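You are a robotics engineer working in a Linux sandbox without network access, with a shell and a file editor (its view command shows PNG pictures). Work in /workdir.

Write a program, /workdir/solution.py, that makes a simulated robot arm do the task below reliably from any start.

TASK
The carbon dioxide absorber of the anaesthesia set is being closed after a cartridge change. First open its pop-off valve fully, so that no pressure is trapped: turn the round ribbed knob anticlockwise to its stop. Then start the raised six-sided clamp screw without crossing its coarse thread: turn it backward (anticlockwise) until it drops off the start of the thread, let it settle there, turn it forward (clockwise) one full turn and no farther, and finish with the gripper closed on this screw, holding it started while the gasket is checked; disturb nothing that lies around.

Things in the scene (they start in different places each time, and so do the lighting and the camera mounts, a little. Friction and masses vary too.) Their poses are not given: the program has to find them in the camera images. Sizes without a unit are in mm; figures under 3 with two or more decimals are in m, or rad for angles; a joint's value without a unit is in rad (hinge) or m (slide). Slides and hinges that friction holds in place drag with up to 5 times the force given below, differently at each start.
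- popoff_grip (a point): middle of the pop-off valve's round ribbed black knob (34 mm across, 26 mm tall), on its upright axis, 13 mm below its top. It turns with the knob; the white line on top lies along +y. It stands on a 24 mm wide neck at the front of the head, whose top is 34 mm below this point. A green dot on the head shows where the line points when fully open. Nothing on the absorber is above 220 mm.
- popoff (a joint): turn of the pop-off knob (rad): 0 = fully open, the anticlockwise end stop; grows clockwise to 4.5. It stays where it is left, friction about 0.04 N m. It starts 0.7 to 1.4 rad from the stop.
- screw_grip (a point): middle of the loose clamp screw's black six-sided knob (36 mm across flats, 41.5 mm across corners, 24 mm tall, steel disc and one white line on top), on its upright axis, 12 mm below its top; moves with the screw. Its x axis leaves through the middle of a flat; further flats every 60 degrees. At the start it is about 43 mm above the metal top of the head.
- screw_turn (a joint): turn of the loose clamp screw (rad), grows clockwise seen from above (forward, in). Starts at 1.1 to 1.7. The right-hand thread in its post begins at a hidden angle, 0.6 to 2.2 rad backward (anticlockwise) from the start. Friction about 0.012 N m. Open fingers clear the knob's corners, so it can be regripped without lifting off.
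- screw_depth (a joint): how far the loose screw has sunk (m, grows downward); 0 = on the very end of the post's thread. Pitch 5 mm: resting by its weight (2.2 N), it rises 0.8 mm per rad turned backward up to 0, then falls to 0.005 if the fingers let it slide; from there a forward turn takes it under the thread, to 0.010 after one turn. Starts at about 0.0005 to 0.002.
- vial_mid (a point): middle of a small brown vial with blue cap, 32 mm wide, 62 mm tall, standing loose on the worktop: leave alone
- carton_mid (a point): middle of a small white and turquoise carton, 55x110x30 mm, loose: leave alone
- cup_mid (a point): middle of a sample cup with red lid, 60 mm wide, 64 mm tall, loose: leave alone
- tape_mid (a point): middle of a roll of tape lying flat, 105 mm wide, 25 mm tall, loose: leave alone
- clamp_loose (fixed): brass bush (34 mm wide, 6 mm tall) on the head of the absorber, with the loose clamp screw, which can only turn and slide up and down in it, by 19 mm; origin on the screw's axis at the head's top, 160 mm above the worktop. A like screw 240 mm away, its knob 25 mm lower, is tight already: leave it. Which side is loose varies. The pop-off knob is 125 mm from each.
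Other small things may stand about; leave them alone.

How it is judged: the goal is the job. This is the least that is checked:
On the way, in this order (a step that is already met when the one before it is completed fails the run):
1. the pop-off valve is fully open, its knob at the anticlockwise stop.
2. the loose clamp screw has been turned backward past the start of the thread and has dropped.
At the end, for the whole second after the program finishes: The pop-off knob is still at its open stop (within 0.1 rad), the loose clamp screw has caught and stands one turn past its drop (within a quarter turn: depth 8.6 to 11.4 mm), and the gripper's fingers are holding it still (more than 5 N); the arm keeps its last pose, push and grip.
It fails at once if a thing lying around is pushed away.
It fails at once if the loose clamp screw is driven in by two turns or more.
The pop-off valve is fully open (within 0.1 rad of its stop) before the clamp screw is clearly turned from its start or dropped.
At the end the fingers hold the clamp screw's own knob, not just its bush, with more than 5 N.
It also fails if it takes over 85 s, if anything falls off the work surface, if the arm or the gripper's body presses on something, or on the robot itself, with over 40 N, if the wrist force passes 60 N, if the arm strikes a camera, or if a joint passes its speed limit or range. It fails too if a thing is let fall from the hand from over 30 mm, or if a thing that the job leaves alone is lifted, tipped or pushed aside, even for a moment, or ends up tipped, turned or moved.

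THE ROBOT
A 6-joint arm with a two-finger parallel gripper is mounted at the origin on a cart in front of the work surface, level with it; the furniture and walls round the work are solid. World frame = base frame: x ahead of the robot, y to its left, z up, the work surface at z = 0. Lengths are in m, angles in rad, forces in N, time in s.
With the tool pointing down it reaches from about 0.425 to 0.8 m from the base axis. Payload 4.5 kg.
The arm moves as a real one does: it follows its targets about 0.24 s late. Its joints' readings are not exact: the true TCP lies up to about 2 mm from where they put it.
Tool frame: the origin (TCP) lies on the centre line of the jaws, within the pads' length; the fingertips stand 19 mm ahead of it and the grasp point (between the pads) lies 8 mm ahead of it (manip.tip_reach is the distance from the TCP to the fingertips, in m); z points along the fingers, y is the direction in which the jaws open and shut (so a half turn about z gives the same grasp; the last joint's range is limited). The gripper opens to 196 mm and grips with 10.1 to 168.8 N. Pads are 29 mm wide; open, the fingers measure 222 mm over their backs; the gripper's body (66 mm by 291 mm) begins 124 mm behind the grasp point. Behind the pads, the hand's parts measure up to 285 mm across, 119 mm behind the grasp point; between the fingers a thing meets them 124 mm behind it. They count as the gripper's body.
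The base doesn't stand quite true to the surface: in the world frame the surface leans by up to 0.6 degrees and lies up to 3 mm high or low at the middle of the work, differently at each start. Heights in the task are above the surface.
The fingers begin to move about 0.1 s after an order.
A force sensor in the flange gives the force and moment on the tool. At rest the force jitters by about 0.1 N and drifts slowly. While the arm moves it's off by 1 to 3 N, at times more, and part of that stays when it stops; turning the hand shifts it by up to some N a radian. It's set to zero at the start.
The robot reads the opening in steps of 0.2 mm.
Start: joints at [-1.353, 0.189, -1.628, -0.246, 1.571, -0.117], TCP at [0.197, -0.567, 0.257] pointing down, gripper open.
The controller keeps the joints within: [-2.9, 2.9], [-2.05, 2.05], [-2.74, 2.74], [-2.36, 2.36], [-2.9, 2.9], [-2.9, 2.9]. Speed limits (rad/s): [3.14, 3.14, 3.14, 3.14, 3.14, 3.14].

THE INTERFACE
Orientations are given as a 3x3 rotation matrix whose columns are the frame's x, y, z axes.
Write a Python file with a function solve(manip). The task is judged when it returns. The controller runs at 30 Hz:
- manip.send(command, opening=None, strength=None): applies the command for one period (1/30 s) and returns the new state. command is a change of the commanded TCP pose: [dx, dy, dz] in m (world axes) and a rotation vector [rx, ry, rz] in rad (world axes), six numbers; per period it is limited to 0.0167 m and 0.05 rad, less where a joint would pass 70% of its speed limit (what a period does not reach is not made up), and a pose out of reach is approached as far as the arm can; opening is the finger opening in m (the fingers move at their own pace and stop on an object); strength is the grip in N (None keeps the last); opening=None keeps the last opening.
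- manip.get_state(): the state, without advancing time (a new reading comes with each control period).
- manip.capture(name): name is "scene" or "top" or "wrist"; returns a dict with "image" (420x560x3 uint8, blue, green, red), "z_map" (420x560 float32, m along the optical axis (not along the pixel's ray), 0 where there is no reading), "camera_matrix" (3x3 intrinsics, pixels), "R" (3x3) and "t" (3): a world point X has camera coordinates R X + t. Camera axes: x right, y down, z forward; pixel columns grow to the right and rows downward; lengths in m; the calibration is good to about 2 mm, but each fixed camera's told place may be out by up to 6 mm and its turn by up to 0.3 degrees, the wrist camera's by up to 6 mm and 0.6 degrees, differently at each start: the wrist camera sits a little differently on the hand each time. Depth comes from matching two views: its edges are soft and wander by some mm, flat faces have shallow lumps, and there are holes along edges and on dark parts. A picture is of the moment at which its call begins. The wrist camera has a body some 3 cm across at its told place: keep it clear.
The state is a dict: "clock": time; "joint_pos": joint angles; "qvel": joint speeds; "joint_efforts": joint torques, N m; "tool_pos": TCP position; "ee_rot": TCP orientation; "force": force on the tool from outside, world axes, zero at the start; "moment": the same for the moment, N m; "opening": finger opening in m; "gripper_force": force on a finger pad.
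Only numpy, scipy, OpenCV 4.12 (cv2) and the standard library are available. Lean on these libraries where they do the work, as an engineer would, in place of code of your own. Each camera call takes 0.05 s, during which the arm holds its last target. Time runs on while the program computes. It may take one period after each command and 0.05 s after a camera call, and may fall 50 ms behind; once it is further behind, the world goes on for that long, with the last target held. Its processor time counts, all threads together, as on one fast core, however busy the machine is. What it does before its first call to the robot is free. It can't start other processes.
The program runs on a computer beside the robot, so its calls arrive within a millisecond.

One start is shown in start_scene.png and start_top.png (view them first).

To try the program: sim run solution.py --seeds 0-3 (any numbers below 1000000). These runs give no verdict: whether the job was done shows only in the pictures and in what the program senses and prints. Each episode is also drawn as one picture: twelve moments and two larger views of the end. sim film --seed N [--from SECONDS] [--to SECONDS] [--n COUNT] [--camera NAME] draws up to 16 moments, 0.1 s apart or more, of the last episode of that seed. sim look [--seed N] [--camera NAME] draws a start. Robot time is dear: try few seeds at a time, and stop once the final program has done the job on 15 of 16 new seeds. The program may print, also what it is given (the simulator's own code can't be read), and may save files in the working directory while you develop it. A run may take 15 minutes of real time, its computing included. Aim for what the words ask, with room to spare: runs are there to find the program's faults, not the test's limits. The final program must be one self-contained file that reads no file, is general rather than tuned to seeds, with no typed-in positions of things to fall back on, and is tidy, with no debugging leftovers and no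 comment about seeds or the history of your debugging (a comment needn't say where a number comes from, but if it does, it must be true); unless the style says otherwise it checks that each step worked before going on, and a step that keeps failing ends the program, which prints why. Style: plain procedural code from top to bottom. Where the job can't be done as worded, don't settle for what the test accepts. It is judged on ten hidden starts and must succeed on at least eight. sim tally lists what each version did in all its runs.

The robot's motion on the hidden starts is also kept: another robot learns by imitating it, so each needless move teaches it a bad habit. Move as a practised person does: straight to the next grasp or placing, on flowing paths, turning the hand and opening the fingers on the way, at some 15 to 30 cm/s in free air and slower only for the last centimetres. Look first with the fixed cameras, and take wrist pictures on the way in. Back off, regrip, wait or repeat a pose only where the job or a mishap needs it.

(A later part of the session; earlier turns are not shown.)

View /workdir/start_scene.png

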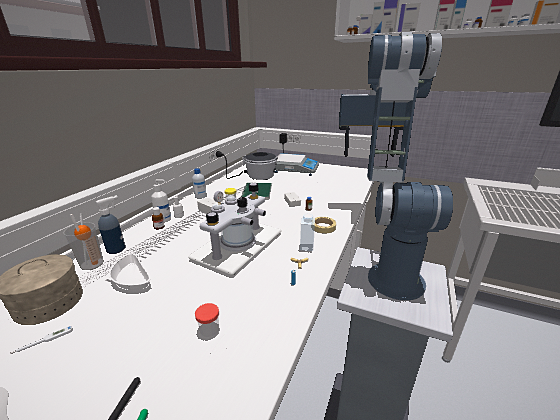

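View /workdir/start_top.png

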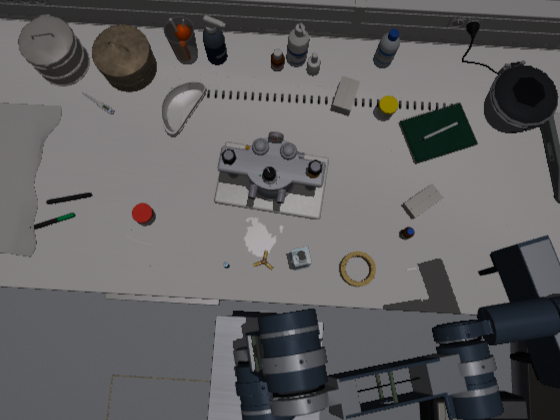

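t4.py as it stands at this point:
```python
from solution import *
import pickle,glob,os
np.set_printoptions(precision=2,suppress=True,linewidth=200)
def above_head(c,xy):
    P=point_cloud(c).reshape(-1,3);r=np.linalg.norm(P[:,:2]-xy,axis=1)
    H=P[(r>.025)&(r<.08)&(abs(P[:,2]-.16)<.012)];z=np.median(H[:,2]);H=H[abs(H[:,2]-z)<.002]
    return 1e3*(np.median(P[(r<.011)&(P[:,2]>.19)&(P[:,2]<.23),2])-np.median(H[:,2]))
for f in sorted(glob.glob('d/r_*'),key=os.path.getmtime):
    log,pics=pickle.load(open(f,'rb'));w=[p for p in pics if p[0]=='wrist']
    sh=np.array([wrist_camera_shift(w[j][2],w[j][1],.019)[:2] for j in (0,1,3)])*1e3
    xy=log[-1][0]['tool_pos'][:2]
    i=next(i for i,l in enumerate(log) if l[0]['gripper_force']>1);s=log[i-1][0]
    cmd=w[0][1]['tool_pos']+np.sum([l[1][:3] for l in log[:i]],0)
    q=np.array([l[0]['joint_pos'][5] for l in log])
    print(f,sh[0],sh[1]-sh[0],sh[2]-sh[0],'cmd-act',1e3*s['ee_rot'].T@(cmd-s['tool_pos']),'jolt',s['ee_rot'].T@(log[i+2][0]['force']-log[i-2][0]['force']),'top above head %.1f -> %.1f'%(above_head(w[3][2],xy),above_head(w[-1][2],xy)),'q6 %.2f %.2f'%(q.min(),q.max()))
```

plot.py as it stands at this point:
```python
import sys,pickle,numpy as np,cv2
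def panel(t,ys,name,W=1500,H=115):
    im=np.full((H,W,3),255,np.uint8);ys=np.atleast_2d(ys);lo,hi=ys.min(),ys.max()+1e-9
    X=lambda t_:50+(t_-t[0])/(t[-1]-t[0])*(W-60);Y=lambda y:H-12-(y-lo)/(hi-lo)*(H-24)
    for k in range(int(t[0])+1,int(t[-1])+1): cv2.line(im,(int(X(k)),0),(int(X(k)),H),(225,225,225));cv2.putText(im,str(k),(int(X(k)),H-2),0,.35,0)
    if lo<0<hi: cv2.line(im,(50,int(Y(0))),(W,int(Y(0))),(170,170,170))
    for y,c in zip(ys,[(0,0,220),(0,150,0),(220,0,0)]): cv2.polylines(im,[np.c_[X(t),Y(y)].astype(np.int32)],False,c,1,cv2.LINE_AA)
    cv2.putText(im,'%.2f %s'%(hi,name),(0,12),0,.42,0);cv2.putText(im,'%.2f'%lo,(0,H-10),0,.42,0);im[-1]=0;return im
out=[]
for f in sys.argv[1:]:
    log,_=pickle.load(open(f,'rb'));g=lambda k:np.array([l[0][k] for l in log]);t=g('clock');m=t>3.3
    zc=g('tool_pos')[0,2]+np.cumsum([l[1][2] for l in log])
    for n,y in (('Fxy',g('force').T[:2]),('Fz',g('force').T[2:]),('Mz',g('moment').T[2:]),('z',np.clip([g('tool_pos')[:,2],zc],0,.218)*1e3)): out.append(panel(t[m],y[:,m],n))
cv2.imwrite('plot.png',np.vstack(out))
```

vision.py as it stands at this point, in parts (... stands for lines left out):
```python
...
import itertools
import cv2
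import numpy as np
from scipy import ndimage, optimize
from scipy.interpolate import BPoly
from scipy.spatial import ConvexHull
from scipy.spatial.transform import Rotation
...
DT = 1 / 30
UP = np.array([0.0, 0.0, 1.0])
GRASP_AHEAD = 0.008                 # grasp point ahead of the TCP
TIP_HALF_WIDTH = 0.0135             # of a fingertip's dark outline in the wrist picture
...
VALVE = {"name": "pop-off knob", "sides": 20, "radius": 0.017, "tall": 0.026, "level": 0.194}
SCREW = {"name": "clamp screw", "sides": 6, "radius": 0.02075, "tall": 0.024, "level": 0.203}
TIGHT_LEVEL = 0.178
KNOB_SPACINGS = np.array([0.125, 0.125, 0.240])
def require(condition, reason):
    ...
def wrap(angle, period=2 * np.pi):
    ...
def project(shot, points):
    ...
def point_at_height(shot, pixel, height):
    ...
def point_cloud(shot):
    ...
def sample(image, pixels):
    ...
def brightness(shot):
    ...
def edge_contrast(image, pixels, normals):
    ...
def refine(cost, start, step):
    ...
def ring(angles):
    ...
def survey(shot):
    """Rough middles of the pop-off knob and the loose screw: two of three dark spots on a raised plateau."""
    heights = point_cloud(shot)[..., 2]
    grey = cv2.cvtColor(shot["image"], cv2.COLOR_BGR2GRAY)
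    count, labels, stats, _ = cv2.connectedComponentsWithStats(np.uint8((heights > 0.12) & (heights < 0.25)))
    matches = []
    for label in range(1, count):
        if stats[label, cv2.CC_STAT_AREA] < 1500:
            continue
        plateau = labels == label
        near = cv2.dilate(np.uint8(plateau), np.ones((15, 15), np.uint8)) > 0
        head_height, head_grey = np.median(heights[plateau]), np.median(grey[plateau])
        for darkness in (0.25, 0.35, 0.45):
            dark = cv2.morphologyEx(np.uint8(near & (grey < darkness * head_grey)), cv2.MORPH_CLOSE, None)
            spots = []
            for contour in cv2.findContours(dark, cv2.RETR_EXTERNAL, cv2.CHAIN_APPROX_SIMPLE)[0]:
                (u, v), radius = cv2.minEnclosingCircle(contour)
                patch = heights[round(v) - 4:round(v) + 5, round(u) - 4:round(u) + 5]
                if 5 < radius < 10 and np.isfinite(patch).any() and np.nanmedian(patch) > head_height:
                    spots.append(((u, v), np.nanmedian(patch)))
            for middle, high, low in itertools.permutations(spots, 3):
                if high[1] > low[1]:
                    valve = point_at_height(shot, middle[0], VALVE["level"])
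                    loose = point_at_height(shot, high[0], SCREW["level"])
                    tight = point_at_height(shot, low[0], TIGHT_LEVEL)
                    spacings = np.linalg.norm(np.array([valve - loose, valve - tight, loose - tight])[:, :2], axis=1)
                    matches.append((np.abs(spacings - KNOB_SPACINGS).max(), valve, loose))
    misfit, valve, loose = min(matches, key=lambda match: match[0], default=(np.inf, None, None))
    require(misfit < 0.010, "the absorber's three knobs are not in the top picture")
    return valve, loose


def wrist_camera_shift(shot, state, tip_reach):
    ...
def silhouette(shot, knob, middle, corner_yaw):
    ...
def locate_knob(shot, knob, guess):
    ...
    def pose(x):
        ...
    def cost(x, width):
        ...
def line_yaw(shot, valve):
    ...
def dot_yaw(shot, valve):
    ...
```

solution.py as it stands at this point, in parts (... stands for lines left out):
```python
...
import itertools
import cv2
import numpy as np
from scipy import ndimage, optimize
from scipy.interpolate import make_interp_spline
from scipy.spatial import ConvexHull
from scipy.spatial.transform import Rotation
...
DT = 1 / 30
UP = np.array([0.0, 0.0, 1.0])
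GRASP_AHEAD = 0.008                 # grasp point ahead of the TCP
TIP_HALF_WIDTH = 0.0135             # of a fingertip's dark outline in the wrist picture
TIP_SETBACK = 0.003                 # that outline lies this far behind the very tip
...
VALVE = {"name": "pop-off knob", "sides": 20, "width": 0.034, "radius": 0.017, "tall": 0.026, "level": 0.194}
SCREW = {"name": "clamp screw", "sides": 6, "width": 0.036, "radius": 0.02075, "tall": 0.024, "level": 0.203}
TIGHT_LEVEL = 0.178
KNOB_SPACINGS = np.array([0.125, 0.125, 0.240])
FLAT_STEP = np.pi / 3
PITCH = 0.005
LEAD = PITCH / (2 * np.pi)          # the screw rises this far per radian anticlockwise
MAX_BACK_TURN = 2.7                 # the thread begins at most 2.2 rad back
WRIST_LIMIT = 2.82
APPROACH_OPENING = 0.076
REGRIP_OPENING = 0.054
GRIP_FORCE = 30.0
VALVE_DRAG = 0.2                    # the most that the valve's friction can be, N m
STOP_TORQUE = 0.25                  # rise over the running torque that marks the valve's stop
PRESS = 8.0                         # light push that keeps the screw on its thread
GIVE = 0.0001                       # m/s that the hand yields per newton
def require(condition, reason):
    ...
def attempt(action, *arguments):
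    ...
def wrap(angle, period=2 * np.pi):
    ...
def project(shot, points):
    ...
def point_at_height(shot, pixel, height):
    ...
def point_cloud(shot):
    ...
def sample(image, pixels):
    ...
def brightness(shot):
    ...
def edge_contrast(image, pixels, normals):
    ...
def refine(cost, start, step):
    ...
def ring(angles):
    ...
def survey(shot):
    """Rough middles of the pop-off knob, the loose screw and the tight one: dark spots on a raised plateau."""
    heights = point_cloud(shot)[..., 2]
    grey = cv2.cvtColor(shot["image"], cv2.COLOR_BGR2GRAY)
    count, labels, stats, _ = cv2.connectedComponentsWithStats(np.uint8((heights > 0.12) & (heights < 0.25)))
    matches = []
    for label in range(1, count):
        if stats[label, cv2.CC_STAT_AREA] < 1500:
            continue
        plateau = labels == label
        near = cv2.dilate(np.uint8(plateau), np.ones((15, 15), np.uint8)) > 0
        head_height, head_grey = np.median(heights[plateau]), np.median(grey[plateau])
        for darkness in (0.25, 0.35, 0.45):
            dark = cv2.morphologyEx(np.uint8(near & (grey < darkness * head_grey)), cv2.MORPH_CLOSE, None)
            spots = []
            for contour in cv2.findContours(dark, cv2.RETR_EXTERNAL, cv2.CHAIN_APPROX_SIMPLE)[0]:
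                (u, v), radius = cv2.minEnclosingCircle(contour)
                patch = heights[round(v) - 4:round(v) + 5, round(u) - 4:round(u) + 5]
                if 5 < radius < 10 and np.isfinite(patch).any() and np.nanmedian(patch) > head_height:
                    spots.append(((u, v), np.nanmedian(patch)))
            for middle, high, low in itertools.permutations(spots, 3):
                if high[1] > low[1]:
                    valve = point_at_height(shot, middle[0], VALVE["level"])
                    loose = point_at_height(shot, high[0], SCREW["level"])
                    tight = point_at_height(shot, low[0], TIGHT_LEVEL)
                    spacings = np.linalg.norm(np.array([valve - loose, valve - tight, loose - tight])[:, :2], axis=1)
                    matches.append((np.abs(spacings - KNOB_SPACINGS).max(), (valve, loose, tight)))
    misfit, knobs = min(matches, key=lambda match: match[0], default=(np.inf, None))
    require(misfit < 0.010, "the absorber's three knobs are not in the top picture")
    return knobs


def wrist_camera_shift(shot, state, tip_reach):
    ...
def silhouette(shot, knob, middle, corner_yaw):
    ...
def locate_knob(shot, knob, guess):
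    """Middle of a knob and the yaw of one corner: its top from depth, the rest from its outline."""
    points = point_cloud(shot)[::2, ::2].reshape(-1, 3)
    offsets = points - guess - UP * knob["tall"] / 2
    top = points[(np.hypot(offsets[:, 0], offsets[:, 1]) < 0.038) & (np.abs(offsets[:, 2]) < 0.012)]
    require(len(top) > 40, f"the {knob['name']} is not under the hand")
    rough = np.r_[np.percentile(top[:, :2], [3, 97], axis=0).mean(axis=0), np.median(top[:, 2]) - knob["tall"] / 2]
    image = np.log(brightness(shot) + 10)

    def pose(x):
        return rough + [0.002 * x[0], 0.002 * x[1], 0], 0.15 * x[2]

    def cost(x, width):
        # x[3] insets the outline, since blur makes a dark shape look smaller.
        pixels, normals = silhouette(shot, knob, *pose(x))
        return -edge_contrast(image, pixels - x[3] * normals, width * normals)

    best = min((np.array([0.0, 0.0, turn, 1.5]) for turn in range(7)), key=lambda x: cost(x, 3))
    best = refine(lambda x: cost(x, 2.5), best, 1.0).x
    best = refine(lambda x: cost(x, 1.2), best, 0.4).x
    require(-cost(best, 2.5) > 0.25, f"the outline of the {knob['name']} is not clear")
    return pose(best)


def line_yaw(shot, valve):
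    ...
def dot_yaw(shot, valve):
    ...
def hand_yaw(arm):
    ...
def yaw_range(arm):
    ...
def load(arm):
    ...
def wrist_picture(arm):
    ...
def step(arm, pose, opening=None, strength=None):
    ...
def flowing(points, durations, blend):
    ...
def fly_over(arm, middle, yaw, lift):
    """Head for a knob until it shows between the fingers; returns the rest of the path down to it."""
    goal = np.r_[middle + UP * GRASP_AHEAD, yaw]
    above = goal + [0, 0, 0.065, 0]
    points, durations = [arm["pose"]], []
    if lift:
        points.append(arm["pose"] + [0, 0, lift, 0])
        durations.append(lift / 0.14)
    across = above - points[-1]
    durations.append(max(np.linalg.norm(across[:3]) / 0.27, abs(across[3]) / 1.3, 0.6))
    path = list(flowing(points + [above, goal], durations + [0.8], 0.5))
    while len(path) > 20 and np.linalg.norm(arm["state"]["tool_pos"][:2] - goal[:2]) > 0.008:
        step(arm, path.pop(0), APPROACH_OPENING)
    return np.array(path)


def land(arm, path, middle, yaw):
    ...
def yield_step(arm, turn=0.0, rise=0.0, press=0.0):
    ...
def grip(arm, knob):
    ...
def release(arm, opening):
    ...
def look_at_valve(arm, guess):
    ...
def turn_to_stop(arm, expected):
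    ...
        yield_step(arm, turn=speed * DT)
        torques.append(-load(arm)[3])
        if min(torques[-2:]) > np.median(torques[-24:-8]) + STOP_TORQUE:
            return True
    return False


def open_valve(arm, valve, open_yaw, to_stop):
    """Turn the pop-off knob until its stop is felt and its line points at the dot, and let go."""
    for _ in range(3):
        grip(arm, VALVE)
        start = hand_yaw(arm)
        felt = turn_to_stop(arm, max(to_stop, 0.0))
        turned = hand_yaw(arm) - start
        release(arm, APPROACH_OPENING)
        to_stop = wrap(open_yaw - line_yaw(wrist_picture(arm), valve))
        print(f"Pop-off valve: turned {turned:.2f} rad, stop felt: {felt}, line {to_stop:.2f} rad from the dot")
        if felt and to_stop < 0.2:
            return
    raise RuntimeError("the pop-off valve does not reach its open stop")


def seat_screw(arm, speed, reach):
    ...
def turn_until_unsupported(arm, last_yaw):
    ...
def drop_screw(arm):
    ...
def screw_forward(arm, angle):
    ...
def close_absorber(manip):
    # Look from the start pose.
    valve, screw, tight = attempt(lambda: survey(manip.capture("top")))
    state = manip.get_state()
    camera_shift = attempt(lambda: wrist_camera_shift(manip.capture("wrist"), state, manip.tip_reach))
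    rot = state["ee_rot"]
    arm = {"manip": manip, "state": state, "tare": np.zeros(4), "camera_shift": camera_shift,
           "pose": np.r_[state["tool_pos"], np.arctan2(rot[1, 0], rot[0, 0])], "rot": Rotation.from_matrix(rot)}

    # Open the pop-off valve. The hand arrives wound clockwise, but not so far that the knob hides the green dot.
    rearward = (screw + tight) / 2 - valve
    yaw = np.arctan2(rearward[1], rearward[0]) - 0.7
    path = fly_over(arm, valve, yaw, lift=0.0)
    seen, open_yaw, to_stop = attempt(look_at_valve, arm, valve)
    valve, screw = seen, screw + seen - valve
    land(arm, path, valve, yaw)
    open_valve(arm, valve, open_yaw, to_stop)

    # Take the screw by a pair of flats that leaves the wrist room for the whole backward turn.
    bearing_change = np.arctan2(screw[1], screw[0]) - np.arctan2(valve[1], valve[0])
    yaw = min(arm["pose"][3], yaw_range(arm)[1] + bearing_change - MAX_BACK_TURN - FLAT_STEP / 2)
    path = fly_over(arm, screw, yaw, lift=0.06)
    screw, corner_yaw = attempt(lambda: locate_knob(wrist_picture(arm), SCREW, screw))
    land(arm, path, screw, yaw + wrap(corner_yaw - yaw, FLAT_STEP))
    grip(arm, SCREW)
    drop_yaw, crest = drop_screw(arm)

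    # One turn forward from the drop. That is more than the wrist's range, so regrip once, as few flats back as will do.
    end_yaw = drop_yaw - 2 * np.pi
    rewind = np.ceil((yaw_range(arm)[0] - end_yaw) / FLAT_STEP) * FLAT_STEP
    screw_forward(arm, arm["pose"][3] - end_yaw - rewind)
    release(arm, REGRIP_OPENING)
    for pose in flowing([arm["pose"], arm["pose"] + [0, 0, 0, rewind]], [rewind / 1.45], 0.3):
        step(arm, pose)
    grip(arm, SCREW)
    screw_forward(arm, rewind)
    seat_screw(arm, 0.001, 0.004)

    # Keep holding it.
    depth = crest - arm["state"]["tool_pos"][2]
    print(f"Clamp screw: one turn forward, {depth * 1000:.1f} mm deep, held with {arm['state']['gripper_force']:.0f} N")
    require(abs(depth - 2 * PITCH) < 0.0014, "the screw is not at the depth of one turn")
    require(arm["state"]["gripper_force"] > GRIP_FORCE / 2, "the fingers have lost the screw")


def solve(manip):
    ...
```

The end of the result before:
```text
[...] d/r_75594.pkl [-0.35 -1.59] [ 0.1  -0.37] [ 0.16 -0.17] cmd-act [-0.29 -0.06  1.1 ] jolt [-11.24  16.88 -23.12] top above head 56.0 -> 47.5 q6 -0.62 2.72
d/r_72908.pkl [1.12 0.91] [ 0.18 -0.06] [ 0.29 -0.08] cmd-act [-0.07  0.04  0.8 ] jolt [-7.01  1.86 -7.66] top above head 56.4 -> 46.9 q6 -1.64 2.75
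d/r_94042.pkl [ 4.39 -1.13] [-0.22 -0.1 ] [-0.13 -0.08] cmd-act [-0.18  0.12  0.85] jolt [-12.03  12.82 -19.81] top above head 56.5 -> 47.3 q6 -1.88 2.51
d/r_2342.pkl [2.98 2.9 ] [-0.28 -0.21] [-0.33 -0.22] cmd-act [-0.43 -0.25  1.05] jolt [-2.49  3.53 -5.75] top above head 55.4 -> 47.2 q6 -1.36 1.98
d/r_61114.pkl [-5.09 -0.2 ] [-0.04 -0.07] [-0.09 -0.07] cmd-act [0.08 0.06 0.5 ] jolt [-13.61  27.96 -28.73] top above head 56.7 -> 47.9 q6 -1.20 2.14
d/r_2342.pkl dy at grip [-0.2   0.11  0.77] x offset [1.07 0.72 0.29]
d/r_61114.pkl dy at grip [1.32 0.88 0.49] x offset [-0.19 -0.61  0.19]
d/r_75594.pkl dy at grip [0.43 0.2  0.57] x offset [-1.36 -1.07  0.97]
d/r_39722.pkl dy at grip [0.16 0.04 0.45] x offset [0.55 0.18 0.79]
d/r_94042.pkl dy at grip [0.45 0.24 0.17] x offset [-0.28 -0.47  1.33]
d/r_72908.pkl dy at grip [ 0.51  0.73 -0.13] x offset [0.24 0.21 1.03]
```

```bash
cd /workdir; cat > t7.py <<'E'
from solution import *
import pickle,glob,os,sys
for f in sorted(glob.glob('d/r_*'),key=os.path.getmtime):
    log,pics=pickle.load(open(f,'rb'))
    lab,n=ndimage.label([l[0]['gripper_force']>5 for l in log]);o=''
    for k in range(1,n+1):
        J=np.flatnonzero(lab==k);i=J[0];s=log[i][0];F=[np.linalg.norm(log[j][0]['force']-log[i-2][0]['force']) for j in J]
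        o+=' | q6 %5.2f dy %5.2f jolt %4.1f max %4.1f'%(s['joint_pos'][5],1e3*(s['ee_rot'].T@(log[i+3][0]['tool_pos']-log[i-2][0]['tool_pos']))[1],max(F[:4]),max(F))
    print(f[2:].ljust(12),o)
E
python3 t7.py
```

```text
r_39722.pkl   | q6  0.75 dy  0.16 jolt 10.5 max 17.2 | q6  0.50 dy  0.04 jolt  3.0 max 14.5 | q6 -0.36 dy  0.45 jolt  4.8 max  8.9
r_75594.pkl   | q6  0.97 dy  0.43 jolt 31.7 max 31.7 | q6  0.74 dy  0.20 jolt 11.2 max 22.7 | q6 -0.39 dy  0.57 jolt  6.3 max  9.0
r_72908.pkl   | q6  0.22 dy  0.51 jolt 11.0 max 13.0 | q6 -0.08 dy  0.73 jolt  7.6 max 16.0 | q6  0.67 dy -0.13 jolt  2.5 max 10.1
r_94042.pkl   | q6  0.85 dy  0.45 jolt 26.8 max 27.0 | q6 -0.02 dy  0.24 jolt  2.9 max 18.0 | q6  0.44 dy  0.17 jolt  5.8 max 14.4
r_2342.pkl    | q6  0.91 dy -0.20 jolt  8.4 max 24.6 | q6  0.45 dy  0.11 jolt  4.0 max 17.5 | q6 -1.13 dy  0.77 jolt  8.6 max  8.6
r_61114.pkl   | q6  0.98 dy  1.32 jolt 49.7 max 49.7 | q6  0.33 dy  0.88 jolt 12.2 max 16.5 | q6 -0.97 dy  0.49 jolt  5.2 max  6.9
```

```bash
cd /workdir; python3 - <<'E'
s=open('solution.py').read()
def rep(a,b):
    global s
    assert s.count(a)==1,a
    s=s.replace(a,b)
rep('the pop-off knob, the loose screw and the tight one: dark spots on a raised plateau','the pop-off knob and the loose screw: two of three dark spots on a raised plateau')
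rep("(valve, loose, tight)))","(valve, loose)))")
rep("valve, screw, tight = attempt","valve, screw = attempt")
rep('''The hand arrives wound clockwise, but not so far that the knob hides the green dot.
    rearward = (screw + tight) / 2 - valve
    yaw = np.arctan2(rearward[1], rearward[0]) - 0.7
''','''The jaws close across the arm's reach, the direction in which the arm gives easily.
    yaw = np.arctan2(valve[1], valve[0])
''')
rep("# Open the pop-off valve. ","# Take the pop-off knob. ")
rep('''    open_valve(arm, valve, open_yaw, to_stop)

''','''    grip(arm, VALVE)

    # The jaws have centred the hand on the knob, which shows what is left of the camera's sideways error.
    arm["camera_shift"][0] -= (arm["state"]["tool_pos"] - valve) @ arm["state"]["ee_rot"][:, 1]
    open_valve(arm, valve, open_yaw, to_stop)

''')
rep('''"""Turn the pop-off knob until its stop is felt and its line points at the dot, and let go."""
    for _ in range(3):
        grip(arm, VALVE)
''','''"""Turn the held pop-off knob until its stop is felt and its line points at the dot, and let go."""
    for retry in range(3):
        if retry:
            grip(arm, VALVE)
''')
a=s.index('    points, durations = [arm["pose"]], []');b=s.index("    while len(path) > 20")
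s=s[:a]+'''    across = above - arm["pose"]
    lift_time = lift / 0.14
    cross_time = max(np.linalg.norm(across[:2]) / 0.27, abs(across[3]) / 1.4 - lift_time, 0.6)
    points, durations = [above, goal], [cross_time, 0.8]
    if lift:
        points.insert(0, arm["pose"] + [0, 0, lift, across[3] * lift_time / (lift_time + cross_time)])
        durations.insert(0, lift_time)
    path = list(flowing([arm["pose"]] + points, durations, 0.5))
'''+s[b:]
rep("    depth = crest - arm","    # The hand's descent stands for the screw's, give or take the creep of the pads.\n    depth = crest - arm")
rep("    # Keep holding it.\n    # The hand's","    # Keep holding it. The hand's")
rep("< 0.0014,","< 0.002,")
open('solution.py','w').write(s)
E
mv d/r_* old; cat solution.py harness.txt > dev.py; sim run dev.py --seeds 15 | tee out.txt; grep -q Traceback out.txt || { sim run dev.py --seeds 12; sim run dev.py --seeds 16-17; }; python3 t7.py; python3 t4.py | sed 's/\[.*top/top/'; python3 plot.py $(ls -tr d/r_*)
```

View /workdir/plot.png

```text
seed 15: ran (24.27 s)
  peaks (forces smoothed over 0.04 s; joint_speed as a share of its limit): {'wrist_N': 18.83, 'joint_speed': 0.49}
  printed:
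    Pop-off valve: turned 0.88 rad, stop felt: True, line 0.04 rad from the dot
    Clamp screw: sank 3.5 mm after 1.31 rad backward
    Clamp screw: one turn forward, 9.5 mm deep, held with 30 N
    d/r_61114.pkl
seed 15 drawn, picture: /workdir/pics/film_23_15.png
1 run
seed 12: ran (25.37 s)
  peaks (forces smoothed over 0.04 s; joint_speed as a share of its limit): {'wrist_N': 23.27, 'joint_speed': 0.46}
  printed:
    Pop-off valve: turned 1.36 rad, stop felt: True, line 0.04 rad from the dot
    Clamp screw: sank 3.8 mm after 1.13 rad backward
    Clamp screw: one turn forward, 9.3 mm deep, held with 30 N
    d/r_75594.pkl
seed 12 drawn, picture: /workdir/pics/film_24_12.png
1 run
seed 16: ran (24.4 s)
  peaks (forces smoothed over 0.04 s; joint_speed as a share of its limit): {'wrist_N': 17.33, 'joint_speed': 0.46}
  printed:
    Pop-off valve: turned 0.83 rad, stop felt: True, line 0.04 rad from the dot
    Clamp screw: sank 3.8 mm after 1.51 rad backward
    Clamp screw: one turn forward, 10.2 mm deep, held with 30 N
    d/r_91784.pkl
seed 17: ran (24.07 s)
  peaks (forces smoothed over 0.04 s; joint_speed as a share of its limit): {'wrist_N': 16.0, 'joint_speed': 0.54}
  printed:
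    Pop-off valve: turned 1.14 rad, stop felt: True, line 0.01 rad from the dot
    Clamp screw: sank 3.7 mm after 1.23 rad backward
    Clamp screw: one turn forward, 9.7 mm deep, held with 30 N
    d/r_73241.pkl
seed 16 drawn, picture: /workdir/pics/film_26_16.png
seed 17 drawn, picture: /workdir/pics/film_26_17.png
2 run
r_61114.pkl   | q6 -0.13 dy  1.39 jolt 20.1 max 20.3 | q6  0.32 dy -0.01 jolt  3.0 max 16.1 | q6 -0.96 dy  0.17 jolt  3.8 max  9.5
r_75594.pkl   | q6 -0.14 dy  0.80 jolt  3.5 max 23.5 | q6  0.75 dy  0.12 jolt  4.1 max 22.2 | q6 -0.35 dy  0.44 jolt  5.4 max  9.4
r_73241.pkl   | q6 -0.13 dy  0.66 jolt  5.6 max 17.0 | q6  0.66 dy  0.24 jolt  4.1 max 15.4 | q6 -0.53 dy -0.25 jolt  2.7 max 11.0
r_91784.pkl   | q6 -0.12 dy  0.51 jolt  3.1 max 12.1 | q6  0.57 dy -0.09 jolt  3.6 max 16.9 | q6 -0.91 dy  0.73 jolt  8.1 max  8.8
d/r_61114.pkl top above head 56.8 -> 47.8 q6 -1.19 2.15
d/r_75594.pkl top above head 56.0 -> 47.5 q6 -1.57 2.77
d/r_73241.pkl top above head 56.6 -> 48.1 q6 -1.33 2.58
d/r_91784.pkl top above head 56.2 -> 47.4 q6 -1.14 2.20
```

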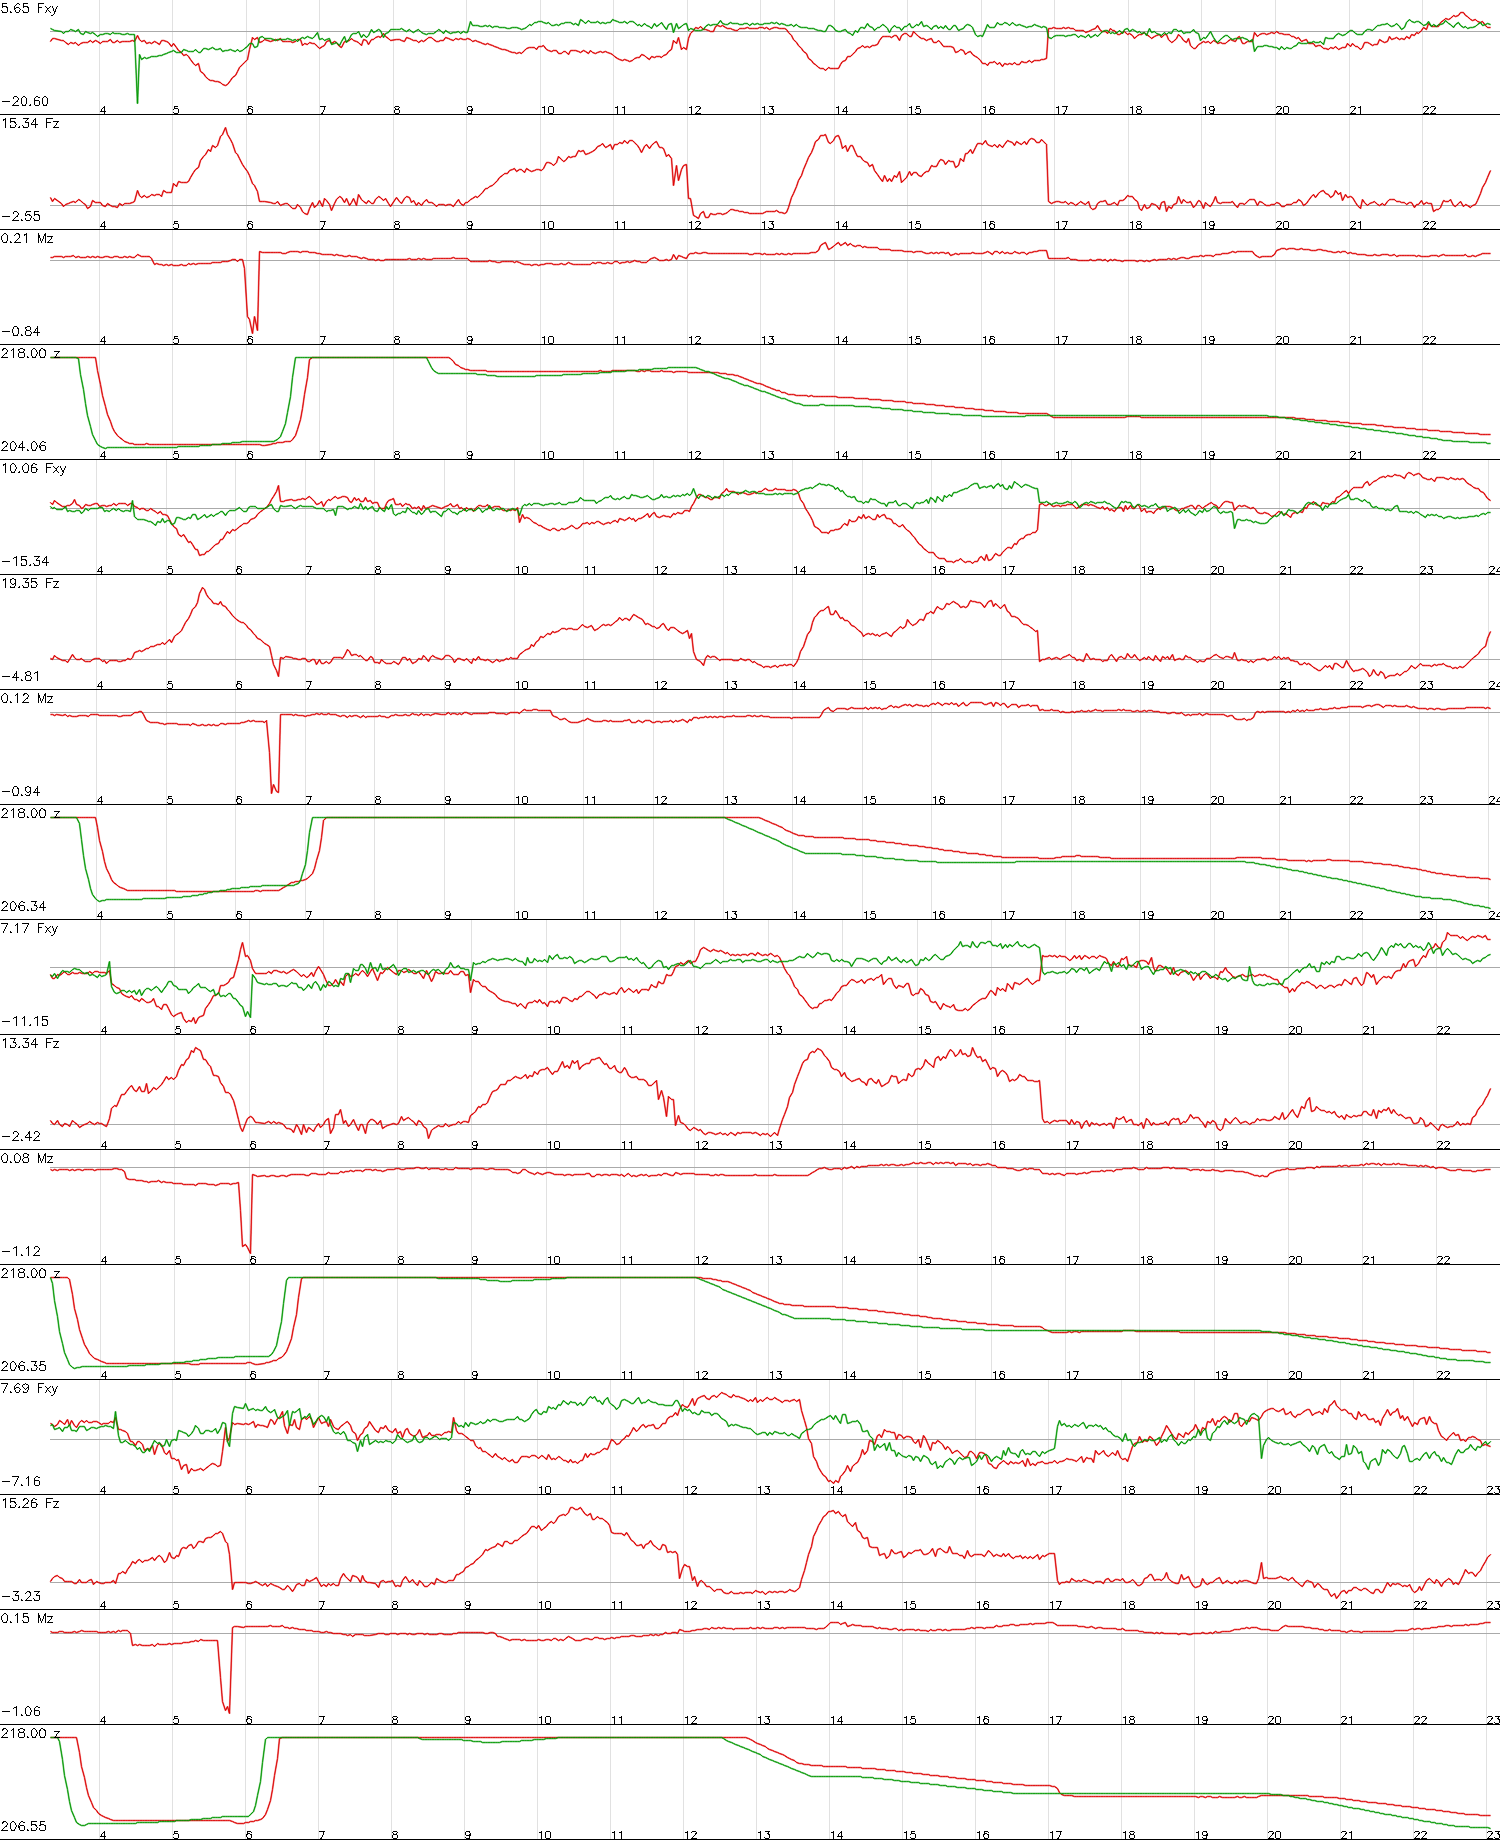

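```bash
cd /workdir; sed -i 's/np.abs(offsets\[:, 2\]) < 0.012/np.abs(offsets[:, 2]) < 0.016/' solution.py; cat solution.py; sim run solution.py --seeds 100-107
```

```text
"""Open the absorber's pop-off valve, then start its loose clamp screw by one turn.

Yaw angles are about world z and grow anticlockwise seen from above.
"""
import itertools

import cv2
import numpy as np
from scipy import ndimage, optimize
from scipy.interpolate import make_interp_spline
from scipy.spatial import ConvexHull
from scipy.spatial.transform import Rotation

cv2.setNumThreads(1)

DT = 1 / 30
UP = np.array([0.0, 0.0, 1.0])
GRASP_AHEAD = 0.008                 # grasp point ahead of the TCP
TIP_HALF_WIDTH = 0.0135             # of a fingertip's dark outline in the wrist picture
TIP_SETBACK = 0.003                 # that outline lies this far behind the very tip

# Knobs as upright prisms; "level" is the height of the middle above the worktop.
VALVE = {"name": "pop-off knob", "sides": 20, "width": 0.034, "radius": 0.017, "tall": 0.026, "level": 0.194}
SCREW = {"name": "clamp screw", "sides": 6, "width": 0.036, "radius": 0.02075, "tall": 0.024, "level": 0.203}
TIGHT_LEVEL = 0.178
KNOB_SPACINGS = np.array([0.125, 0.125, 0.240])
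FLAT_STEP = np.pi / 3
PITCH = 0.005
LEAD = PITCH / (2 * np.pi)          # the screw rises this far per radian anticlockwise
MAX_BACK_TURN = 2.7                 # the thread begins at most 2.2 rad back
WRIST_LIMIT = 2.82

APPROACH_OPENING = 0.076
REGRIP_OPENING = 0.054
GRIP_FORCE = 30.0
VALVE_DRAG = 0.2                    # the most that the valve's friction can be, N m
STOP_TORQUE = 0.25                  # rise over the running torque that marks the valve's stop
PRESS = 8.0                         # light push that keeps the screw on its thread
GIVE = 0.0001                       # m/s that the hand yields per newton


def require(condition, reason):
    if not condition:
        raise RuntimeError(reason)


def attempt(action, *arguments):
    """Run a step, repeating it if it fails; the third failure is passed on."""
    for _ in range(2):
        try:
            return action(*arguments)
        except RuntimeError as error:
            print(f"Trying again: {error}")
    return action(*arguments)


def wrap(angle, period=2 * np.pi):
    return (angle + period / 2) % period - period / 2


# ---------------------------------------------------------------- seeing

def project(shot, points):
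    """Pixels (u, v) of world points."""
    rays = (points @ shot["R"].T + shot["t"]) @ shot["camera_matrix"].T
    return rays[..., :2] / rays[..., 2:]


def point_at_height(shot, pixel, height):
    eye = -shot["R"].T @ shot["t"]
    ray = shot["R"].T @ np.linalg.solve(shot["camera_matrix"], [*pixel, 1.0])
    return eye + ray * (height - eye[2]) / ray[2]


def point_cloud(shot):
    """World point of each pixel, NaN where there is no depth."""
    depth = np.where(shot["z_map"] > 0, shot["z_map"], np.nan)
    v, u = np.indices(depth.shape)
    scaled = np.dstack([u * depth, v * depth, depth])
    to_world = shot["R"].T @ np.c_[np.linalg.inv(shot["camera_matrix"]), -shot["t"]]
    return cv2.transform(scaled, to_world)


def sample(image, pixels):
    return ndimage.map_coordinates(image, [pixels[..., 1], pixels[..., 0]], order=1, mode="nearest")


def brightness(shot):
    return cv2.GaussianBlur(cv2.cvtColor(shot["image"], cv2.COLOR_BGR2GRAY).astype(np.float32), (0, 0), 0.8)


def edge_contrast(image, pixels, normals):
    """How much brighter the image is just outside an outline than just inside."""
    return np.mean(sample(image, pixels + normals) - sample(image, pixels - normals), axis=-1)


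def refine(cost, start, step):
    simplex = start + step * np.eye(len(start) + 1, len(start))
    return optimize.minimize(cost, start, method="Nelder-Mead",
                             options={"initial_simplex": simplex, "xatol": step / 8, "fatol": np.inf})


def ring(angles):
    return np.stack([np.cos(angles), np.sin(angles), np.zeros_like(angles)], axis=-1)


def survey(shot):
    """Rough middles of the pop-off knob and the loose screw: two of three dark spots on a raised plateau."""
    heights = point_cloud(shot)[..., 2]
    grey = cv2.cvtColor(shot["image"], cv2.COLOR_BGR2GRAY)
    count, labels, stats, _ = cv2.connectedComponentsWithStats(np.uint8((heights > 0.12) & (heights < 0.25)))
    matches = []
    for label in range(1, count):
        if stats[label, cv2.CC_STAT_AREA] < 1500:
            continue
        plateau = labels == label
        near = cv2.dilate(np.uint8(plateau), np.ones((15, 15), np.uint8)) > 0
        head_height, head_grey = np.median(heights[plateau]), np.median(grey[plateau])
        for darkness in (0.25, 0.35, 0.45):
            dark = cv2.morphologyEx(np.uint8(near & (grey < darkness * head_grey)), cv2.MORPH_CLOSE, None)
            spots = []
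            for contour in cv2.findContours(dark, cv2.RETR_EXTERNAL, cv2.CHAIN_APPROX_SIMPLE)[0]:
                (u, v), radius = cv2.minEnclosingCircle(contour)
                patch = heights[round(v) - 4:round(v) + 5, round(u) - 4:round(u) + 5]
                if 5 < radius < 10 and np.isfinite(patch).any() and np.nanmedian(patch) > head_height:
                    spots.append(((u, v), np.nanmedian(patch)))
            for middle, high, low in itertools.permutations(spots, 3):
                if high[1] > low[1]:
                    valve = point_at_height(shot, middle[0], VALVE["level"])
                    loose = point_at_height(shot, high[0], SCREW["level"])
                    tight = point_at_height(shot, low[0], TIGHT_LEVEL)
                    spacings = np.linalg.norm(np.array([valve - loose, valve - tight, loose - tight])[:, :2], axis=1)
                    matches.append((np.abs(spacings - KNOB_SPACINGS).max(), (valve, loose)))
    misfit, knobs = min(matches, key=lambda match: match[0], default=(np.inf, None))
    require(misfit < 0.010, "the absorber's three knobs are not in the top picture")
    return knobs


def wrist_camera_shift(shot, state, tip_reach):
    """Sideways correction to the wrist camera's "t" that puts the fingertips where the picture shows them."""
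    image = np.log(brightness(shot) + 10)
    trials = np.mgrid[-18:19, -18:19].reshape(2, -1).T.astype(float)
    shifts = []
    for side in (-1, 1):
        # Outline of a tip: the end of its pad and the edge that faces the camera.
        corner = np.array([TIP_HALF_WIDTH, side * state["opening"] / 2, tip_reach - TIP_SETBACK])
        outline = corner + np.r_[np.linspace([-0.002, 0, 0], [-0.024, 0, 0], 12),
                                 np.linspace([0, side * 0.002, 0], [0, side * 0.009, 0], 8)]
        outward = np.array([[0, -side, 0]] * 12 + [[1, 0, 0]] * 8)
        outline = outline @ state["ee_rot"].T + state["tool_pos"]
        pixels = project(shot, outline)
        normals = project(shot, outline + 0.0007 * outward @ state["ee_rot"].T) - pixels
        guess = trials[np.argmax(edge_contrast(image, pixels + trials[:, None], normals))]
        fit = refine(lambda shift: -edge_contrast(image, pixels + shift, normals), guess, 1.0)
        require(-fit.fun > 0.1, "the fingertips are not in the wrist picture")
        distance = shot["R"][2] @ outline[0] + shot["t"][2]
        shifts.append(fit.x * distance / shot["camera_matrix"][0, 0])
    return np.r_[np.mean(shifts, axis=0), 0.0]


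def silhouette(shot, knob, middle, corner_yaw):
    """Pixels and outward normals along a knob's outline."""
    rim = middle + knob["radius"] * ring(corner_yaw + np.arange(knob["sides"]) * 2 * np.pi / knob["sides"])
    centre = project(shot, middle)
    half = UP * knob["tall"] / 2
    edges = ConvexHull(project(shot, np.r_[rim + half, rim - half]) - centre).equations
    rays = ring(np.radians(np.arange(0, 360, 3)))[:, :2]
    nearness = rays @ edges[:, :2].T / -edges[:, 2]
    return centre + rays / nearness.max(axis=1, keepdims=True), edges[nearness.argmax(axis=1), :2]


def locate_knob(shot, knob, guess):
    """Middle of a knob and the yaw of one corner: its top from depth, the rest from its outline."""
    points = point_cloud(shot)[::2, ::2].reshape(-1, 3)
    offsets = points - guess - UP * knob["tall"] / 2
    top = points[(np.hypot(offsets[:, 0], offsets[:, 1]) < 0.038) & (np.abs(offsets[:, 2]) < 0.016)]
    require(len(top) > 40, f"the {knob['name']} is not under the hand")
    rough = np.r_[np.percentile(top[:, :2], [3, 97], axis=0).mean(axis=0), np.median(top[:, 2]) - knob["tall"] / 2]
    image = np.log(brightness(shot) + 10)

    def pose(x):
        return rough + [0.002 * x[0], 0.002 * x[1], 0], 0.15 * x[2]

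    def cost(x, width):
        # x[3] insets the outline, since blur makes a dark shape look smaller.
        pixels, normals = silhouette(shot, knob, *pose(x))
        return -edge_contrast(image, pixels - x[3] * normals, width * normals)

    best = min((np.array([0.0, 0.0, turn, 1.5]) for turn in range(7)), key=lambda x: cost(x, 3))
    best = refine(lambda x: cost(x, 2.5), best, 1.0).x
    best = refine(lambda x: cost(x, 1.2), best, 0.4).x
    require(-cost(best, 2.5) > 0.25, f"the outline of the {knob['name']} is not clear")
    return pose(best)


def line_yaw(shot, valve):
    """Direction of the white line on the pop-off knob."""
    grid = np.mgrid[-28:29, -28:29, 0:1].reshape(3, -1).T * 0.0005
    face = grid[np.linalg.norm(grid, axis=1) < 0.013]
    # The top-hat keeps narrow bright marks and drops the edges of shadows.
    marks = cv2.morphologyEx(np.log(brightness(shot) + 20), cv2.MORPH_TOPHAT, np.ones((9, 9), np.uint8))
    marks = sample(marks, project(shot, valve + UP * VALVE["tall"] / 2 + face))
    peak = np.percentile(marks, 98)
    require(peak > 0.15, "the pop-off knob's white line is not visible")
    line = face[marks > 0.6 * peak, :2]
    along = cv2.fitLine(np.float32(line * 1000), cv2.DIST_HUBER, 0, 0.01, 0.01)[:2, 0]
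    along = along * np.sign(along @ line.mean(axis=0))
    return np.arctan2(along[1], along[0])


def dot_yaw(shot, valve):
    """Direction from the pop-off knob's axis to the green dot on the head."""
    blue, green, red = cv2.split(cv2.GaussianBlur(shot["image"].astype(np.float32), (0, 0), 1))
    angles = np.radians(np.arange(360))
    spokes = valve - UP * 0.034 + np.linspace(0.020, 0.040, 21)[:, None, None] * ring(angles)
    greenness = (green - np.maximum(blue, red)) / (green + 20)
    profile = ndimage.gaussian_filter1d(sample(greenness, project(shot, spokes)).max(axis=0), 2, mode="wrap")
    require(profile.max() > np.median(profile) + 0.06, "the green dot is not visible")
    return angles[profile.argmax()]


# ---------------------------------------------------------------- moving
# "arm" holds the robot, its latest state, the commanded pose [x, y, z, yaw] and the sensor corrections.

def hand_yaw(arm):
    """Measured yaw, on the same turn as the commanded one."""
    rot = arm["state"]["ee_rot"]
    return arm["pose"][3] + wrap(np.arctan2(rot[1, 0], rot[0, 0]) - arm["pose"][3])


def yaw_range(arm):
    """Yaws that the last joint allows here; that joint counts clockwise."""
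    middle = hand_yaw(arm) + arm["state"]["joint_pos"][5]
    return middle - WRIST_LIMIT, middle + WRIST_LIMIT


def load(arm):
    """Force and torque about z on the hand since the fingers last closed."""
    return np.r_[arm["state"]["force"], arm["state"]["moment"][2]] - arm["tare"]


def wrist_picture(arm):
    shot = arm["manip"].capture("wrist")
    return dict(shot, t=shot["t"] + arm["camera_shift"])


def step(arm, pose, opening=None, strength=None):
    """Command a pose, hand pointing down, for one period."""
    rot = Rotation.from_euler("xz", [np.pi, pose[3]])
    command = np.r_[pose[:3] - arm["pose"][:3], (rot * arm["rot"].inv()).as_rotvec()]
    arm.update(state=arm["manip"].send(command, opening, strength), pose=np.array(pose), rot=rot)


def flowing(points, durations, blend):
    """One sample per period through the points, with the corners and ends rounded over `blend` seconds."""
    knots = np.r_[0, np.cumsum(durations)]
    times = np.arange(-blend / 2, knots[-1] + blend / 2 + DT, DT)
    window = np.hanning(2 * int(blend / 2 / DT) + 3)
    straight = make_interp_spline(knots, points, k=1)(np.clip(times, 0, knots[-1]))
    return ndimage.convolve1d(straight, window / window.sum(), axis=0, mode="nearest")


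def fly_over(arm, middle, yaw, lift):
    """Head for a knob until it shows between the fingers; returns the rest of the path down to it."""
    goal = np.r_[middle + UP * GRASP_AHEAD, yaw]
    above = goal + [0, 0, 0.065, 0]
    across = above - arm["pose"]
    lift_time = lift / 0.14
    cross_time = max(np.linalg.norm(across[:2]) / 0.27, abs(across[3]) / 1.4 - lift_time, 0.6)
    points, durations = [above, goal], [cross_time, 0.8]
    if lift:
        points.insert(0, arm["pose"] + [0, 0, lift, across[3] * lift_time / (lift_time + cross_time)])
        durations.insert(0, lift_time)
    path = list(flowing([arm["pose"]] + points, durations, 0.5))
    while len(path) > 20 and np.linalg.norm(arm["state"]["tool_pos"][:2] - goal[:2]) > 0.008:
        step(arm, path.pop(0), APPROACH_OPENING)
    return np.array(path)


def land(arm, path, middle, yaw):
    """Finish a path, bending it to end with the grasp point at `middle`."""
    correction = np.r_[middle + UP * GRASP_AHEAD, yaw] - path[-1]
    for pose, u in zip(path, np.linspace(0, 1, len(path) + 1)[1:]):
        step(arm, pose + correction * u * u * (3 - 2 * u))


def yield_step(arm, turn=0.0, rise=0.0, press=0.0):
    """One period of turning a held knob, giving way to side forces and pushing down with `press`."""
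    force = load(arm)[:3] - UP * press
    force[:2] -= np.clip(force[:2], -2.0, 2.0)
    step(arm, arm["pose"] + np.r_[GIVE * DT * force + UP * rise, turn])


def grip(arm, knob):
    """Close on a knob, zeroing the force sensor just before the pads touch."""
    free, firm = [], 0
    for _ in range(60):
        step(arm, arm["pose"], 0.0, GRIP_FORCE)
        gap = arm["state"]["opening"] - knob["width"]
        if gap > 0.008:
            free.append(load(arm) + arm["tare"])
            arm["tare"] = np.mean(free[-4:], axis=0)
        firm = firm + 1 if arm["state"]["gripper_force"] > 0.7 * GRIP_FORCE and abs(gap) < 0.003 else 0
        if firm == 2:
            return
    raise RuntimeError(f"no proper grip on the {knob['name']} (opening {gap * 1000:+.1f} mm off its width)")


def release(arm, opening):
    for _ in range(30):
        step(arm, arm["pose"], opening)
        if arm["state"]["opening"] > 0.044:
            return
    raise RuntimeError("the fingers did not open")


# ---------------------------------------------------------------- the job

def look_at_valve(arm, guess):
    """Middle of the pop-off knob, direction of the green dot, and the turn that brings the line to it."""
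    shot = wrist_picture(arm)
    valve, _ = locate_knob(shot, VALVE, guess)
    open_yaw = dot_yaw(shot, valve)
    to_stop = wrap(open_yaw - line_yaw(shot, valve))
    require(0.4 < to_stop < 1.8, f"the pop-off knob seems to be {to_stop:.2f} rad from its stop")
    return valve, open_yaw, to_stop


def turn_to_stop(arm, expected):
    """Turn the held pop-off knob anticlockwise, slowing near `expected` radians; tells if the stop was felt."""
    start, speed, torques = arm["pose"][3], 0.0, [VALVE_DRAG] * 24
    while arm["pose"][3] - start < expected + 0.4:
        left = expected - (arm["pose"][3] - start)
        speed = min(speed + 4.0 * DT, np.clip(4.0 * left, 0.25, 1.1))
        yield_step(arm, turn=speed * DT)
        torques.append(-load(arm)[3])
        if min(torques[-2:]) > np.median(torques[-24:-8]) + STOP_TORQUE:
            return True
    return False


def open_valve(arm, valve, open_yaw, to_stop):
    """Turn the held pop-off knob until its stop is felt and its line points at the dot, and let go."""
    for retry in range(3):
        if retry:
            grip(arm, VALVE)
        start = hand_yaw(arm)
        felt = turn_to_stop(arm, max(to_stop, 0.0))
        turned = hand_yaw(arm) - start
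        release(arm, APPROACH_OPENING)
        to_stop = wrap(open_yaw - line_yaw(wrist_picture(arm), valve))
        print(f"Pop-off valve: turned {turned:.2f} rad, stop felt: {felt}, line {to_stop:.2f} rad from the dot")
        if felt and to_stop < 0.2:
            return
    raise RuntimeError("the pop-off valve does not reach its open stop")


def seat_screw(arm, speed, reach):
    """Lower the held screw until the thread carries the hand's push."""
    floor = arm["pose"][2] - reach
    while load(arm)[2] < 0.7 * PRESS:
        require(arm["pose"][2] > floor, "the screw does not come to rest on its thread")
        yield_step(arm, rise=-speed * DT, press=PRESS)


def turn_until_unsupported(arm, last_yaw):
    """Turn the held screw backward until the thread stops carrying it; returns the hand's yaw at that moment."""
    speed, unsupported = 0.0, []
    while len(unsupported) < 4:
        require(arm["pose"][3] < last_yaw, "the screw did not drop off the start of its thread")
        speed = min(speed + 3.0 * DT, 0.6)
        yield_step(arm, turn=speed * DT, rise=LEAD * speed * DT, press=PRESS)
        unsupported = unsupported + [hand_yaw(arm)] if load(arm)[2] < 0.3 * PRESS else []
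    return unsupported[0]


def drop_screw(arm):
    """Back the held screw off the thread's start and let it settle; returns the hand's yaw and height at the brink."""
    start, crest = arm["pose"][3], -np.inf
    seat_screw(arm, 0.0005, 0.004)
    while True:
        drop_yaw = turn_until_unsupported(arm, start + MAX_BACK_TURN)
        crest = max(crest, arm["state"]["tool_pos"][2])
        seat_screw(arm, 0.003, PITCH + 0.004)
        sunk = crest - arm["state"]["tool_pos"][2]
        print(f"Clamp screw: sank {sunk * 1000:.1f} mm after {drop_yaw - start:.2f} rad backward")
        if sunk > PITCH / 2:
            return drop_yaw, crest


def screw_forward(arm, angle):
    """Turn the held screw clockwise, following its thread down."""
    for turn in np.diff(flowing([0.0, -angle], [angle / 1.3], 0.4)):
        yield_step(arm, turn=turn, rise=LEAD * turn, press=0.7 * PRESS)
        require(np.linalg.norm(load(arm)[:3]) < 45, "the screw binds in its thread")
    for _ in range(30):
        if abs(hand_yaw(arm) - arm["pose"][3]) < 0.02:
            return
        yield_step(arm, press=0.7 * PRESS)
    raise RuntimeError("the screw does not turn with the hand")


def close_absorber(manip):
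    # Look from the start pose.
    valve, screw = attempt(lambda: survey(manip.capture("top")))
    state = manip.get_state()
    camera_shift = attempt(lambda: wrist_camera_shift(manip.capture("wrist"), state, manip.tip_reach))
    rot = state["ee_rot"]
    arm = {"manip": manip, "state": state, "tare": np.zeros(4), "camera_shift": camera_shift,
           "pose": np.r_[state["tool_pos"], np.arctan2(rot[1, 0], rot[0, 0])], "rot": Rotation.from_matrix(rot)}

    # Take the pop-off knob. The jaws close across the arm's reach, the direction in which the arm gives easily.
    yaw = np.arctan2(valve[1], valve[0])
    path = fly_over(arm, valve, yaw, lift=0.0)
    seen, open_yaw, to_stop = attempt(look_at_valve, arm, valve)
    valve, screw = seen, screw + seen - valve
    land(arm, path, valve, yaw)
    grip(arm, VALVE)

    # The jaws have centred the hand on the knob, which shows what is left of the camera's sideways error.
    arm["camera_shift"][0] -= (arm["state"]["tool_pos"] - valve) @ arm["state"]["ee_rot"][:, 1]
    open_valve(arm, valve, open_yaw, to_stop)

    # Take the screw by a pair of flats that leaves the wrist room for the whole backward turn.
    bearing_change = np.arctan2(screw[1], screw[0]) - np.arctan2(valve[1], valve[0])
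    yaw = min(arm["pose"][3], yaw_range(arm)[1] + bearing_change - MAX_BACK_TURN - FLAT_STEP / 2)
    path = fly_over(arm, screw, yaw, lift=0.06)
    screw, corner_yaw = attempt(lambda: locate_knob(wrist_picture(arm), SCREW, screw))
    land(arm, path, screw, yaw + wrap(corner_yaw - yaw, FLAT_STEP))
    grip(arm, SCREW)
    drop_yaw, crest = drop_screw(arm)

    # One turn forward from the drop. That is more than the wrist's range, so regrip once, as few flats back as will do.
    end_yaw = drop_yaw - 2 * np.pi
    rewind = np.ceil((yaw_range(arm)[0] - end_yaw) / FLAT_STEP) * FLAT_STEP
    screw_forward(arm, arm["pose"][3] - end_yaw - rewind)
    release(arm, REGRIP_OPENING)
    for pose in flowing([arm["pose"], arm["pose"] + [0, 0, 0, rewind]], [rewind / 1.45], 0.3):
        step(arm, pose)
    grip(arm, SCREW)
    screw_forward(arm, rewind)
    seat_screw(arm, 0.001, 0.004)

    # Keep holding it. The hand's descent stands for the screw's, give or take the creep of the pads.
    depth = crest - arm["state"]["tool_pos"][2]
    print(f"Clamp screw: one turn forward, {depth * 1000:.1f} mm deep, held with {arm['state']['gripper_force']:.0f} N")
    require(abs(depth - 2 * PITCH) < 0.002, "the screw is not at the depth of one turn")
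    require(arm["state"]["gripper_force"] > GRIP_FORCE / 2, "the fingers have lost the screw")


def solve(manip):
    try:
        close_absorber(manip)
    except RuntimeError as error:
        print(f"Stopped: {error}")
seed 100: ran (25.78 s)
  peaks (forces smoothed over 0.04 s; joint_speed as a share of its limit): {'wrist_N': 16.45, 'joint_speed': 0.52}
  printed:
    Pop-off valve: turned 1.07 rad, stop felt: True, line 0.02 rad from the dot
    Clamp screw: sank 3.8 mm after 2.03 rad backward
    Clamp screw: one turn forward, 11.2 mm deep, held with 30 N
seed 101: ran (24.42 s)
  peaks (forces smoothed over 0.04 s; joint_speed as a share of its limit): {'wrist_N': 15.1, 'joint_speed': 0.46}
  printed:
    Pop-off valve: turned 0.97 rad, stop felt: True, line 0.02 rad from the dot
    Clamp screw: sank 3.8 mm after 1.37 rad backward
    Clamp screw: one turn forward, 10.8 mm deep, held with 30 N
seed 102: ran (25.13 s)
  peaks (forces smoothed over 0.04 s; joint_speed as a share of its limit): {'wrist_N': 18.48, 'joint_speed': 0.46}
  printed:
    Trying again: the outline of the pop-off knob is not clear
    Pop-off valve: turned 0.83 rad, stop felt: True, line 0.03 rad from the dot
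    Clamp screw: sank 4.2 mm after 1.83 rad backward
    Clamp screw: one turn forward, 10.5 mm deep, held with 30 N
seed 103: ran (24.02 s)
  peaks (forces smoothed over 0.04 s; joint_speed as a share of its limit): {'wrist_N': 16.4, 'joint_speed': 0.47}
  printed:
    Pop-off valve: turned 0.76 rad, stop felt: True, line 0.05 rad from the dot
    Clamp screw: sank 4.1 mm after 1.33 rad backward
    Clamp screw: one turn forward, 11.5 mm deep, held with 30 N
seed 104: ran (24.72 s)
  peaks (forces smoothed over 0.04 s; joint_speed as a share of its limit): {'wrist_N': 14.28, 'joint_speed': 0.5}
  printed:
    Pop-off valve: turned 0.90 rad, stop felt: True, line 0.03 rad from the dot
    Clamp screw: sank 3.5 mm after 1.49 rad backward
    Clamp screw: one turn forward, 10.0 mm deep, held with 30 N
seed 105: ran (24.98 s)
  peaks (forces smoothed over 0.04 s; joint_speed as a share of its limit): {'wrist_N': 18.13, 'joint_speed': 0.46}
  printed:
    Pop-off valve: turned 1.07 rad, stop felt: True, line 0.04 rad from the dot
    Clamp screw: sank 3.6 mm after 1.45 rad backward
    Clamp screw: one turn forward, 9.8 mm deep, held with 30 N
seed 106: ran (24.58 s)
  peaks (forces smoothed over 0.04 s; joint_speed as a share of its limit): {'wrist_N': 13.87, 'joint_speed': 0.53}
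  printed:
    Pop-off valve: turned 1.00 rad, stop felt: True, line 0.03 rad from the dot
    Clamp screw: sank 4.1 mm after 1.57 rad backward
    Clamp screw: one turn forward, 10.9 mm deep, held with 30 N
seed 107: ran (24.08 s)
  peaks (forces smoothed over 0.04 s; joint_speed as a share of its limit): {'wrist_N': 14.08, 'joint_speed': 0.46}
  printed:
    Pop-off valve: turned 0.94 rad, stop felt: True, line 0.00 rad from the dot
    Clamp screw: sank 3.7 mm after 0.97 rad backward
    Clamp screw: one turn forward, 10.8 mm deep, held with 30 N
seed 100 drawn, picture: /workdir/pics/film_34_100.png
seed 101 drawn, picture: /workdir/pics/film_34_101.png
seed 102 drawn, picture: /workdir/pics/film_34_102.png
seed 103 drawn, picture: /workdir/pics/film_34_103.png
seed 104 drawn, picture: /workdir/pics/film_34_104.png
seed 105 drawn, picture: /workdir/pics/film_34_105.png
seed 106 drawn, picture: /workdir/pics/film_34_106.png
seed 107 drawn, picture: /workdir/pics/film_34_107.png
8 run
```

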